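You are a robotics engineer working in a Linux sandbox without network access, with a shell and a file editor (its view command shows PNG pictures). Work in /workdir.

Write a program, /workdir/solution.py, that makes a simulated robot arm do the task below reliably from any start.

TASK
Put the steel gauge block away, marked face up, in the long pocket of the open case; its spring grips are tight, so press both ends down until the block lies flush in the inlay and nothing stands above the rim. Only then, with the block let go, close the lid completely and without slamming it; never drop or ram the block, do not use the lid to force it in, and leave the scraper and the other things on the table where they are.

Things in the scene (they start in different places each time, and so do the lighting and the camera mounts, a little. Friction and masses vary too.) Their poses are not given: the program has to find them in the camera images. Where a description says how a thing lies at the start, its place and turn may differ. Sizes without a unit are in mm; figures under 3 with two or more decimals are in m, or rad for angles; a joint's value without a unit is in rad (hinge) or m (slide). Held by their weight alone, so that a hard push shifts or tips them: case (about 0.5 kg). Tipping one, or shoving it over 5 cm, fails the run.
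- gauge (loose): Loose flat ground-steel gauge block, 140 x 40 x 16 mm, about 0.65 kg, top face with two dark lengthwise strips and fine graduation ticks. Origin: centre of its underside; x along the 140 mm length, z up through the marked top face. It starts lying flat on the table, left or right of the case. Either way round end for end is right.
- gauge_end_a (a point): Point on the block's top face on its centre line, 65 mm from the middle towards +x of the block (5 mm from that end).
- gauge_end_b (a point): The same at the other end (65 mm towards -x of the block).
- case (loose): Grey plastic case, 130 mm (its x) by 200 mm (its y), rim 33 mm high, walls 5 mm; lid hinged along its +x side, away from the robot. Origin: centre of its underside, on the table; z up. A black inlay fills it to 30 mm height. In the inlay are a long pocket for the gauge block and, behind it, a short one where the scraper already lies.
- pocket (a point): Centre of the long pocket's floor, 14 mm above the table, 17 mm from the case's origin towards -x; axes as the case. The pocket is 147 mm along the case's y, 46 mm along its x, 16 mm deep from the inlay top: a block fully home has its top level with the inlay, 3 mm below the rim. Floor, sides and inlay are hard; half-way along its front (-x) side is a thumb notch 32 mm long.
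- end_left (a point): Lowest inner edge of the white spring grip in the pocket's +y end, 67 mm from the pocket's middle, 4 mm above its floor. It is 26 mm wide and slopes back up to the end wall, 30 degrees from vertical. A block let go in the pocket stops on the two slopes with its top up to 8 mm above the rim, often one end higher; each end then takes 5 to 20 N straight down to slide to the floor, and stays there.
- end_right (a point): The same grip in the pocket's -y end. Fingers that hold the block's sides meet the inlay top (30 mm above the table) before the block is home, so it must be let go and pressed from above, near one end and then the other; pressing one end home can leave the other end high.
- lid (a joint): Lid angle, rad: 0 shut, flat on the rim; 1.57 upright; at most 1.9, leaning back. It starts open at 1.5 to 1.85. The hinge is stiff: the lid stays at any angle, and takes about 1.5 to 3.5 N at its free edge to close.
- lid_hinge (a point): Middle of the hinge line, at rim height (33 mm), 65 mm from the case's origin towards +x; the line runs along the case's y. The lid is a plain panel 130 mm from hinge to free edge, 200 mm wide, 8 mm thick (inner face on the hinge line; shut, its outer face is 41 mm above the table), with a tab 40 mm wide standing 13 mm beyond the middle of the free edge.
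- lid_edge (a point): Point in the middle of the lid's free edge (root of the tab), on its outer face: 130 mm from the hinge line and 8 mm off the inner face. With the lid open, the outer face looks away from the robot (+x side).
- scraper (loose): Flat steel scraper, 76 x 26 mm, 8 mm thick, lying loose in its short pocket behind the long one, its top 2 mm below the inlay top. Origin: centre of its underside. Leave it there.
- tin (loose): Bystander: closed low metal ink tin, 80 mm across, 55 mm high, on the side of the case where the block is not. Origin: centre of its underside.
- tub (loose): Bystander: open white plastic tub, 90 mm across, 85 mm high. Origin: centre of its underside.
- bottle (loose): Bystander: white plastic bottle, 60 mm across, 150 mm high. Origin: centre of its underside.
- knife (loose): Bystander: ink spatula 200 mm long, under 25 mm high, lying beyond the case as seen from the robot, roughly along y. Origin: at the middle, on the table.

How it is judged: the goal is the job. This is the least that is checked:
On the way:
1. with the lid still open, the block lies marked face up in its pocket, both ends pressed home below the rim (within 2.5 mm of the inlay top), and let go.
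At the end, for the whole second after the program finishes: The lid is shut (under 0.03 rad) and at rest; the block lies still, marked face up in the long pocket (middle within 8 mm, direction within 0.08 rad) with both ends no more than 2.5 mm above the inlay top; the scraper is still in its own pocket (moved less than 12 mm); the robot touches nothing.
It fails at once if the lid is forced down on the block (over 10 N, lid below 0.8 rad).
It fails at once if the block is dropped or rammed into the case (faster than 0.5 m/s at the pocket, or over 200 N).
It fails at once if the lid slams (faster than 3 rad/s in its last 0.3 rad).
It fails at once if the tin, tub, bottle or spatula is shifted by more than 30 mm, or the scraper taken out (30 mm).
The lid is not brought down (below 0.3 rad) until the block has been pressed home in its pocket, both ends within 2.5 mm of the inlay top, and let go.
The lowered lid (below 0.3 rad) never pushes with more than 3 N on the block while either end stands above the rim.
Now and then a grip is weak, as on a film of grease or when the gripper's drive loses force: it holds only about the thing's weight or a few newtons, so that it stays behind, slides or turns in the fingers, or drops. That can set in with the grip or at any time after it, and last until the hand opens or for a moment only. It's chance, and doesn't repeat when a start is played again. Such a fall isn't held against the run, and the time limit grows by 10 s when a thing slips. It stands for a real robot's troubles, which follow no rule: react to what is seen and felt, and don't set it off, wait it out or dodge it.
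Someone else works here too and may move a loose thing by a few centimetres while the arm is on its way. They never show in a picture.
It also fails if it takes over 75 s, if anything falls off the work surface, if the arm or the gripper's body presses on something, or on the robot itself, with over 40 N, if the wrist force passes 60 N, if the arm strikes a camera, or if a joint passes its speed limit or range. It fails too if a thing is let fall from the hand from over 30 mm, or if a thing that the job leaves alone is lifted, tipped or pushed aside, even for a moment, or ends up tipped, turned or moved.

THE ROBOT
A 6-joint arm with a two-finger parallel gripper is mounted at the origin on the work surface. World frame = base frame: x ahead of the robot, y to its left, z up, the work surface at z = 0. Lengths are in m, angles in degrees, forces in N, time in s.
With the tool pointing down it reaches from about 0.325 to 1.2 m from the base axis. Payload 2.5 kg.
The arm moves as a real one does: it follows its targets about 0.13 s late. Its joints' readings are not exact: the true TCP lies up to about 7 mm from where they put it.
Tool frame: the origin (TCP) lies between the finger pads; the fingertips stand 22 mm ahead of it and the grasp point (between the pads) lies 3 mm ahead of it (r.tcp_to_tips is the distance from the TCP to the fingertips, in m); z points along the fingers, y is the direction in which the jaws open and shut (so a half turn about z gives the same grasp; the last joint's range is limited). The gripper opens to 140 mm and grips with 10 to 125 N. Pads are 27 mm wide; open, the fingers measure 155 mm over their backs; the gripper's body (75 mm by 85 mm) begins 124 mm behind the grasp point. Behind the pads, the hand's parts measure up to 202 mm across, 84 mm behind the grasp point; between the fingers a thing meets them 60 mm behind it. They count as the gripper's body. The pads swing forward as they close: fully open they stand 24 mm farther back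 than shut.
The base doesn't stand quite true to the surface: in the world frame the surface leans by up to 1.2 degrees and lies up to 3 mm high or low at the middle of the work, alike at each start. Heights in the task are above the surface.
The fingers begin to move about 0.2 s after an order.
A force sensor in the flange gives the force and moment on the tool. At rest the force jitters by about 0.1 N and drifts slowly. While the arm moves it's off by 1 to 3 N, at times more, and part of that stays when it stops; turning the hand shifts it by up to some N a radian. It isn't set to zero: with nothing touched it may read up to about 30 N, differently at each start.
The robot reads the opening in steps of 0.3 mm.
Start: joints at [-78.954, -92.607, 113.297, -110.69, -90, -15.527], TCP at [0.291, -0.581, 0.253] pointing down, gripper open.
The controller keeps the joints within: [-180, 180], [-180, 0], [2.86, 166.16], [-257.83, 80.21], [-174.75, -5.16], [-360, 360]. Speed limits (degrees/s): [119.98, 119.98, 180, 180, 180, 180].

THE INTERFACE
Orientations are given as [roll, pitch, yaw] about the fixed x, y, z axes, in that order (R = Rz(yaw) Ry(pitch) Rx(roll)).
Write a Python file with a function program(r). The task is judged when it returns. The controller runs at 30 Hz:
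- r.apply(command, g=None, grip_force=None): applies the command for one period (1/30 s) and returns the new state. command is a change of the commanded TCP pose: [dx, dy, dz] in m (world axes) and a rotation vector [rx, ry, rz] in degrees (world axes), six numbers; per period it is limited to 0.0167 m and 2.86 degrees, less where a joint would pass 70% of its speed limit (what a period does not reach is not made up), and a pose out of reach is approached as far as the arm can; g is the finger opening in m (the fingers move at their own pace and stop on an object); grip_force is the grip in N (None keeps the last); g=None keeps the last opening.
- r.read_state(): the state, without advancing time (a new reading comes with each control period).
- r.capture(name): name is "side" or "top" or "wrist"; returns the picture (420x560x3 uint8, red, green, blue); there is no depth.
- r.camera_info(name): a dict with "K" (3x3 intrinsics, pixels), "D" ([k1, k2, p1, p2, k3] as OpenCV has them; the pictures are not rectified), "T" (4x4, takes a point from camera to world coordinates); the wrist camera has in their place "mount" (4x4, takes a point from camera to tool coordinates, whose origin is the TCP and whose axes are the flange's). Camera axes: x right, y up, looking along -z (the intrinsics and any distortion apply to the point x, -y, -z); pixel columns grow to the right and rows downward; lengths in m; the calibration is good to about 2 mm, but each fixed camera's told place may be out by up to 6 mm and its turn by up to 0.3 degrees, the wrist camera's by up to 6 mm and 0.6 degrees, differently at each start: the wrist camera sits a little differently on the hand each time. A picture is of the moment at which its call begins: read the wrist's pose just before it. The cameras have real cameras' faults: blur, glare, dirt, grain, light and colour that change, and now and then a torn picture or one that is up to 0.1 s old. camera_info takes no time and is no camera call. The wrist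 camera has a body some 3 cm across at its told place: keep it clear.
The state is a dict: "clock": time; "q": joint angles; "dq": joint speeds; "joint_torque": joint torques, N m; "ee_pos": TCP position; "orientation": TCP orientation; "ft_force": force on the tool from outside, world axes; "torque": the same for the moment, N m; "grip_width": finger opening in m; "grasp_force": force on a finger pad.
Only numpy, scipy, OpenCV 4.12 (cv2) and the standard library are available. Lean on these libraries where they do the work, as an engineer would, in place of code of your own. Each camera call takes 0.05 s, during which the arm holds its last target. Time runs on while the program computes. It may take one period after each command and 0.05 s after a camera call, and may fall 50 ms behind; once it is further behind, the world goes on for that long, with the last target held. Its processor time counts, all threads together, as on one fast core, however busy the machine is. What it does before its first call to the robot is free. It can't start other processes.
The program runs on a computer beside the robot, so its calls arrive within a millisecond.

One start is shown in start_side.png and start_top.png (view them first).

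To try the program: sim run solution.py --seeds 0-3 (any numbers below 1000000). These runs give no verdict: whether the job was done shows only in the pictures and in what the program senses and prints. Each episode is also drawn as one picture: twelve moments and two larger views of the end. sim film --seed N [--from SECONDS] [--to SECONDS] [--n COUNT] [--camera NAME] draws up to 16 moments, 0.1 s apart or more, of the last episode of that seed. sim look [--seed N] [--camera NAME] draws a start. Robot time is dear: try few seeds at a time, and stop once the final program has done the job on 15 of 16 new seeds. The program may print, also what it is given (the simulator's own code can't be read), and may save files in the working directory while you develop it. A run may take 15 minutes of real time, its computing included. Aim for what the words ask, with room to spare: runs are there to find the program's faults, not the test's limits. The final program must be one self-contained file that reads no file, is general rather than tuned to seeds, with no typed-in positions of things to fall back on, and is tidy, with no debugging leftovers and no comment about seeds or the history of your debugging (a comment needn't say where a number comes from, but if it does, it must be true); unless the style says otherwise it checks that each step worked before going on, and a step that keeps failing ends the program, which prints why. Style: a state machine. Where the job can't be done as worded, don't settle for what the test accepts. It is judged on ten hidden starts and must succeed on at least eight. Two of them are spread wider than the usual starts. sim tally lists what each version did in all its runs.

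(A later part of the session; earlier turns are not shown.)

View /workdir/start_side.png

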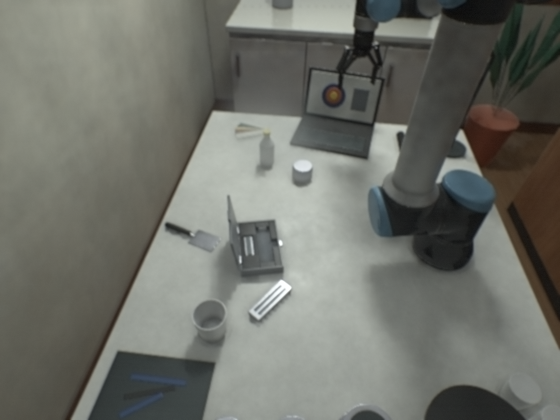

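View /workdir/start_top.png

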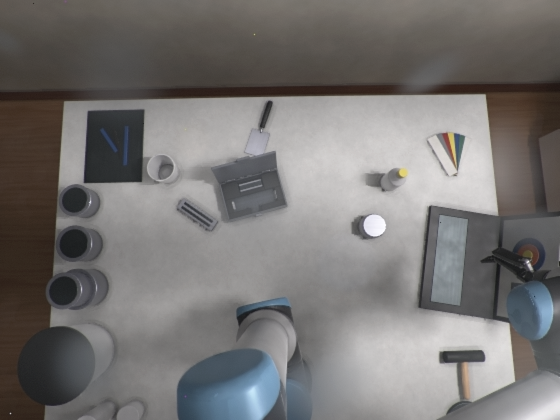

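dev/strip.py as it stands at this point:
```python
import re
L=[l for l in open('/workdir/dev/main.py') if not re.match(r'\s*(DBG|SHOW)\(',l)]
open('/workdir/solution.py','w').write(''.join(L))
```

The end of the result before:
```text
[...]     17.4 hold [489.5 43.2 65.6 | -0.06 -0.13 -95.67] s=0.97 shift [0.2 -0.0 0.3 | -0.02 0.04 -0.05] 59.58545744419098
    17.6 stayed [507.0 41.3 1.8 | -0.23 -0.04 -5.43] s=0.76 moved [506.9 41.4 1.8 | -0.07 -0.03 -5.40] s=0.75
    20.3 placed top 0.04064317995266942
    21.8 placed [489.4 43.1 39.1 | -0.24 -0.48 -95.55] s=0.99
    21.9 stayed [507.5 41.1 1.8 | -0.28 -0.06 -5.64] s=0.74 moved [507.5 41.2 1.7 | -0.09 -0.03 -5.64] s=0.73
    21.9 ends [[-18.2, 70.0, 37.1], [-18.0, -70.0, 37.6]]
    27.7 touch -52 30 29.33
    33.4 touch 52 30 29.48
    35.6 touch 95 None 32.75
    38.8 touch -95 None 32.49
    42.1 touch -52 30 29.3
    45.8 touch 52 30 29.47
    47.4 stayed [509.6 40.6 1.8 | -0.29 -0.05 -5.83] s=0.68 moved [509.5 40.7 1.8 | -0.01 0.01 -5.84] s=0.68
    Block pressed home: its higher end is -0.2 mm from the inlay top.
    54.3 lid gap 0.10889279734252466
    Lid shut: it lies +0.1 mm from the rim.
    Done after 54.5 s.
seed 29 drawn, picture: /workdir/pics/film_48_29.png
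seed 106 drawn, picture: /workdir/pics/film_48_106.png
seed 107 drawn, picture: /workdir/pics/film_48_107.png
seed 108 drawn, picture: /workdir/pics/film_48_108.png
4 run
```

```bash
cd /workdir; python3 dev/strip.py; grep -nE "DBG|SHOW|seed|fmt" solution.py; awk 'length>115' solution.py; md5sum solution.py; sim run solution.py --seeds 200-207 | tee dev/final1.txt
```

```text
138db65809b6cbfadb54808cf07fe0a7  solution.py
seed 200: ran (55.06 s, 1.11 s of it while the program computed)
  peaks (forces smoothed over 0.04 s; joint_speed as a share of its limit): {'wrist_N': 32.22, 'joint_speed': 0.4}
  printed:
    Block pressed home: its higher end is -0.2 mm from the inlay top.
    Lid shut: it lies +0.2 mm from the rim.
    Done after 53.8 s.
seed 201: ran (54.94 s, 0.96 s of it while the program computed)
  peaks (forces smoothed over 0.04 s; joint_speed as a share of its limit): {'wrist_N': 31.25, 'joint_speed': 0.4}
  printed:
    Block pressed home: its higher end is -0.2 mm from the inlay top.
    Lid shut: it lies +0.1 mm from the rim.
    Done after 53.6 s.
seed 202: ran (53.92 s, 1.17 s of it while the program computed)
  peaks (forces smoothed over 0.04 s; joint_speed as a share of its limit): {'wrist_N': 32.48, 'joint_speed': 0.32}
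  printed:
    Block pressed home: its higher end is -0.2 mm from the inlay top.
    Lid shut: it lies +0.1 mm from the rim.
    Done after 52.6 s.
seed 203: ran (54.6 s, 1.22 s of it while the program computed)
  peaks (forces smoothed over 0.04 s; joint_speed as a share of its limit): {'wrist_N': 32.89, 'joint_speed': 0.3}; upsets: ['gauge was moved 23 mm at 8.2 s']
  printed:
    Block pressed home: its higher end is -0.2 mm from the inlay top.
    Lid shut: it lies +0.1 mm from the rim.
    Done after 53.3 s.
seed 204: ran (55.05 s, 0.93 s of it while the program computed)
  peaks (forces smoothed over 0.04 s; joint_speed as a share of its limit): {'wrist_N': 32.09, 'joint_speed': 0.49}
  printed:
    Block pressed home: its higher end is -0.2 mm from the inlay top.
    Lid shut: it lies +0.1 mm from the rim.
    Done after 53.8 s.
seed 205: ran (56.4 s, 0.95 s of it while the program computed)
  peaks (forces smoothed over 0.04 s; joint_speed as a share of its limit): {'wrist_N': 31.9, 'joint_speed': 0.37}; upsets: ['gauge was moved 21 mm at 4.7 s']
  printed:
    Block pressed home: its higher end is -0.2 mm from the inlay top.
    Lid shut: it lies +0.1 mm from the rim.
    Done after 55.1 s.
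seed 206: ran (55.43 s, 1.12 s of it while the program computed)
  peaks (forces smoothed over 0.04 s; joint_speed as a share of its limit): {'wrist_N': 31.09, 'joint_speed': 0.48}; upsets: ['gauge was moved 22 mm at 7.5 s']
  printed:
    Block pressed home: its higher end is -0.2 mm from the inlay top.
    Lid shut: it lies +0.2 mm from the rim.
    Done after 54.1 s.
seed 207: ran (55.56 s, 1.01 s of it while the program computed)
  peaks (forces smoothed over 0.04 s; joint_speed as a share of its limit): {'wrist_N': 31.1, 'joint_speed': 0.32}; upsets: ['gauge was moved 16 mm at 6.3 s']
  printed:
    Block pressed home: its higher end is -0.3 mm from the inlay top.
    Lid shut: it lies +0.1 mm from the rim.
    Done after 54.3 s.
seed 200 drawn, picture: /workdir/pics/film_56_200.png
seed 201 drawn, picture: /workdir/pics/film_56_201.png
seed 202 drawn, picture: /workdir/pics/film_56_202.png
seed 203 drawn, picture: /workdir/pics/film_56_203.png
seed 204 drawn, picture: /workdir/pics/film_56_204.png
seed 205 drawn, picture: /workdir/pics/film_56_205.png
seed 206 drawn, picture: /workdir/pics/film_56_206.png
seed 207 drawn, picture: /workdir/pics/film_56_207.png
8 run
```

```bash
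cd /workdir; sim run solution.py --seeds 208-215 | tee dev/final2.txt; python3 -c "
import cv2,glob,numpy as np
ims=[]
for s in range(200,216):
    a=cv2.imread(sorted(glob.glob(f'pics/film_*_{s}.png'))[-1])
    t=np.vstack([a[:225,:300],a[450:675,900:]]);w=cv2.resize(a[675:,:600],(600,450))[:,100:500]
    ims.append(cv2.resize(np.hstack([t,w]),None,fx=.7,fy=.7,interpolation=cv2.INTER_AREA))
cv2.imwrite('dev/m.png',np.vstack([np.hstack(ims[i:i+4]) for i in range(0,16,4)]))"
```

View /workdir/dev/m.png

```text
seed 208: ran (62.4 s, 1.12 s of it while the program computed)
  peaks (forces smoothed over 0.04 s; joint_speed as a share of its limit): {'wrist_N': 31.32, 'joint_speed': 0.37}
  printed:
    14.6 s, carry: the block slipped out
    Block pressed home: its higher end is -0.2 mm from the inlay top.
    Lid shut: it lies +0.1 mm from the rim.
    Done after 61.1 s.
seed 209: ran (58.53 s, 0.88 s of it while the program computed)
  peaks (forces smoothed over 0.04 s; joint_speed as a share of its limit): {'wrist_N': 33.07, 'joint_speed': 0.45}
  printed:
    Block pressed home: its higher end is -0.2 mm from the inlay top.
    Lid shut: it lies +0.1 mm from the rim.
    Done after 57.2 s.
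seed 210: ran (55.91 s, 0.92 s of it while the program computed)
  peaks (forces smoothed over 0.04 s; joint_speed as a share of its limit): {'wrist_N': 31.71, 'joint_speed': 0.31}; upsets: ['gauge was moved 23 mm at 7.0 s']
  printed:
    Block pressed home: its higher end is -0.3 mm from the inlay top.
    Lid shut: it lies +0.0 mm from the rim.
    Done after 54.6 s.
seed 211: ran (56.02 s, 1.17 s of it while the program computed)
  peaks (forces smoothed over 0.04 s; joint_speed as a share of its limit): {'wrist_N': 32.18, 'joint_speed': 0.35}; upsets: ['gauge was moved 22 mm at 8.0 s']
  printed:
    Block pressed home: its higher end is -0.2 mm from the inlay top.
    Lid shut: it lies +0.1 mm from the rim.
    Done after 54.7 s.
seed 212: ran (56.35 s, 1.0 s of it while the program computed)
  peaks (forces smoothed over 0.04 s; joint_speed as a share of its limit): {'wrist_N': 31.16, 'joint_speed': 0.38}
  printed:
    Block pressed home: its higher end is -0.2 mm from the inlay top.
    Lid shut: it lies +0.2 mm from the rim.
    Done after 55.0 s.
seed 213: ran (54.73 s, 0.84 s of it while the program computed)
  peaks (forces smoothed over 0.04 s; joint_speed as a share of its limit): {'wrist_N': 32.36, 'joint_speed': 0.36}
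  printed:
    Block pressed home: its higher end is -0.2 mm from the inlay top.
    Lid shut: it lies +0.1 mm from the rim.
    Done after 53.4 s.
seed 214: ran (53.29 s, 0.94 s of it while the program computed)
  peaks (forces smoothed over 0.04 s; joint_speed as a share of its limit): {'wrist_N': 32.07, 'joint_speed': 0.37}; upsets: ['gauge was moved 24 mm at 6.3 s']
  printed:
    Block pressed home: its higher end is -0.1 mm from the inlay top.
    Lid shut: it lies +0.2 mm from the rim.
    Done after 52.0 s.
seed 215: ran (55.16 s, 1.01 s of it while the program computed)
  peaks (forces smoothed over 0.04 s; joint_speed as a share of its limit): {'wrist_N': 32.48, 'joint_speed': 0.32}; upsets: ['gauge was moved 25 mm at 6.8 s']
  printed:
    Block pressed home: its higher end is -0.2 mm from the inlay top.
    Lid shut: it lies +0.1 mm from the rim.
    Done after 53.9 s.
seed 208 drawn, picture: /workdir/pics/film_64_208.png
seed 209 drawn, picture: /workdir/pics/film_64_209.png
seed 210 drawn, picture: /workdir/pics/film_64_210.png
seed 211 drawn, picture: /workdir/pics/film_64_211.png
seed 212 drawn, picture: /workdir/pics/film_64_212.png
seed 213 drawn, picture: /workdir/pics/film_64_213.png
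seed 214 drawn, picture: /workdir/pics/film_64_214.png
seed 215 drawn, picture: /workdir/pics/film_64_215.png
8 run
```

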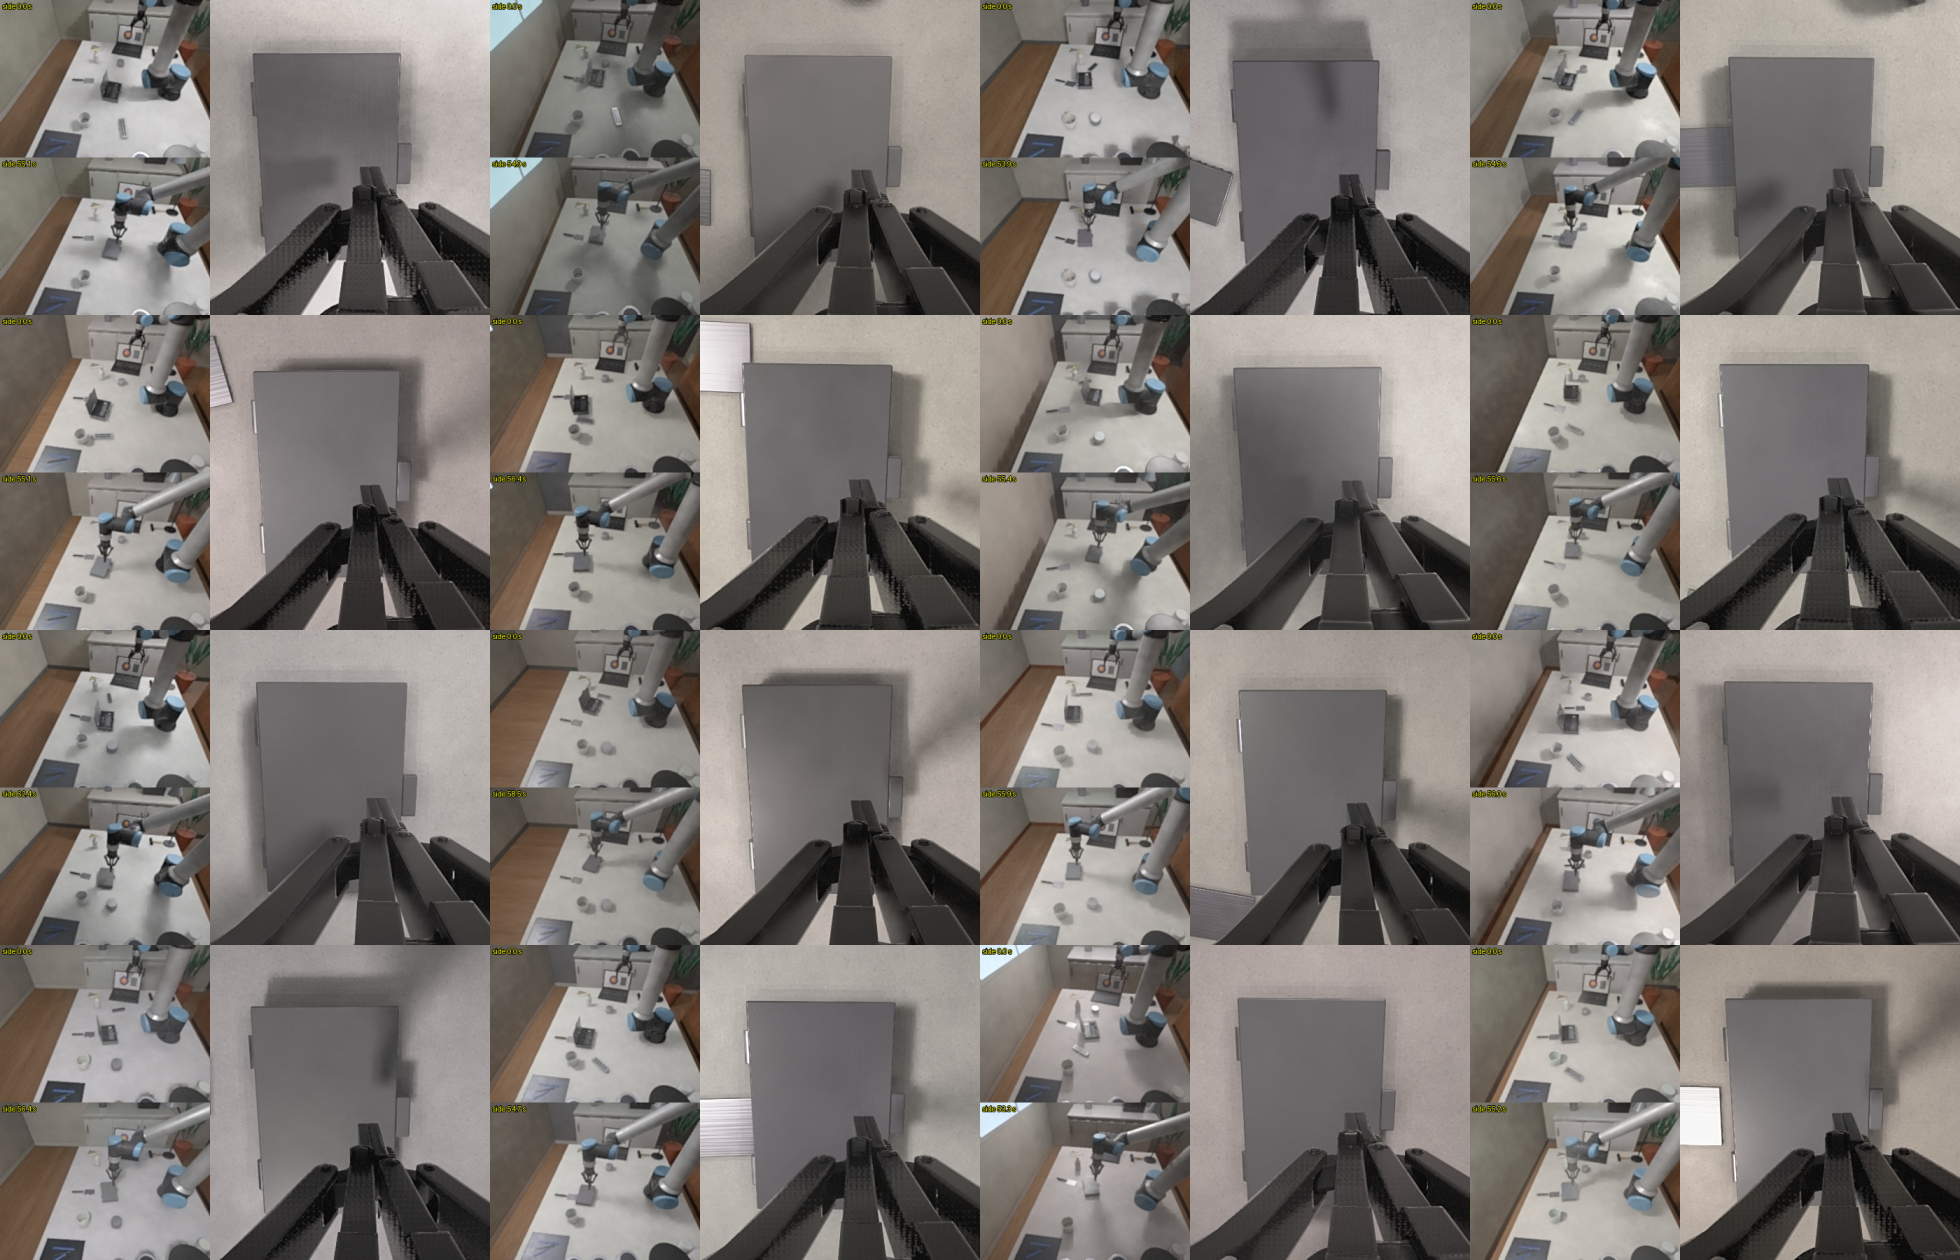

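```bash
cd /workdir; for s in 203 213 205; do f=$(sim film --seed $s --from 0 --to 53 --n 4 --camera side | sed 's/picture: //'); cp $f dev/k$s.png; done; python3 -c "
import cv2,numpy as np
ims=[cv2.imread(f'dev/k{s}.png') for s in (203,213,205)];print(ims[0].shape)
cv2.imwrite('dev/m.png',np.hstack([cv2.resize(i,(660,int(660*i.shape[0]/i.shape[1]))) for i in ims]) if ims[0].shape[0]>500 else np.vstack(ims))"; sim tally | tail -15; md5sum solution.py
```

View /workdir/dev/m.png

```text
(900, 1200, 3)
versions 1-10: 24 runs
version 11, dev/devsol.py: 1 runs, on seeds 10; peak wrist force 17 N, highest fall 9 mm, largest shift of a thing to be left alone 2 mm
version 12, dev/devsol.py: 1 runs, on seeds 11; peak wrist force 16 N, highest fall 14 mm, largest shift of a thing to be left alone 0 mm
version 13, dev/devsol.py: 1 runs, on seeds 19; peak wrist force 15 N, highest fall 7 mm, largest shift of a thing to be left alone 22 mm
version 14, dev/devsol.py: 4 runs, on seeds 22,41,47-48; peak wrist force 32 N, highest fall 1 mm, largest shift of a thing to be left alone 3 mm
version 15, dev/devsol.py: 1 runs, on seeds 13; peak wrist force 16 N, highest fall 4 mm, largest shift of a thing to be left alone 32 mm
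version 16, dev/devsol.py: 1 runs, on seeds 20; peak wrist force 16 N, highest fall 6 mm, largest shift of a thing to be left alone 0 mm
version 17, dev/devsol.py: 1 runs, on seeds 21; peak wrist force 16 N, highest fall 2 mm, largest shift of a thing to be left alone 0 mm
version 18, solution.py: 8 runs, on seeds 100-107; peak wrist force 38 N, highest fall 2 mm, largest shift of a thing to be left alone 6 mm
version 19, dev/devsol.py: 1 runs, on seeds 106; peak wrist force 32 N, highest fall 0 mm, largest shift of a thing to be left alone 0 mm
version 20, dev/devsol.py: 1 runs, on seeds 107; peak wrist force 31 N, highest fall 1 mm, largest shift of a thing to be left alone 2 mm
version 21, dev/devsol.py: 4 runs, on seeds 29,106-108; peak wrist force 32 N, highest fall 1 mm, largest shift of a thing to be left alone 2 mm
version 22, solution.py as it stands: 16 runs, on seeds 200-215; peak wrist force 33 N, highest fall 10 mm, largest shift of a thing to be left alone 3 mm
138db65809b6cbfadb54808cf07fe0a7  solution.py
```

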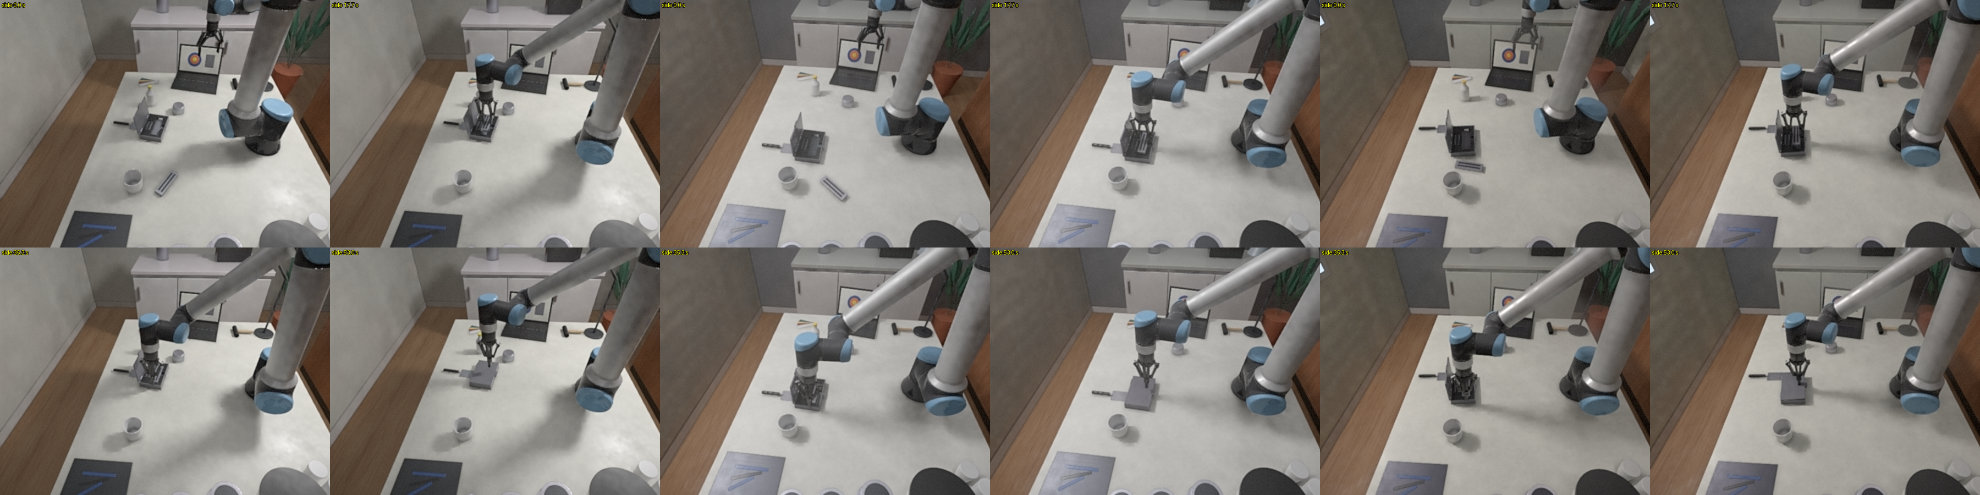

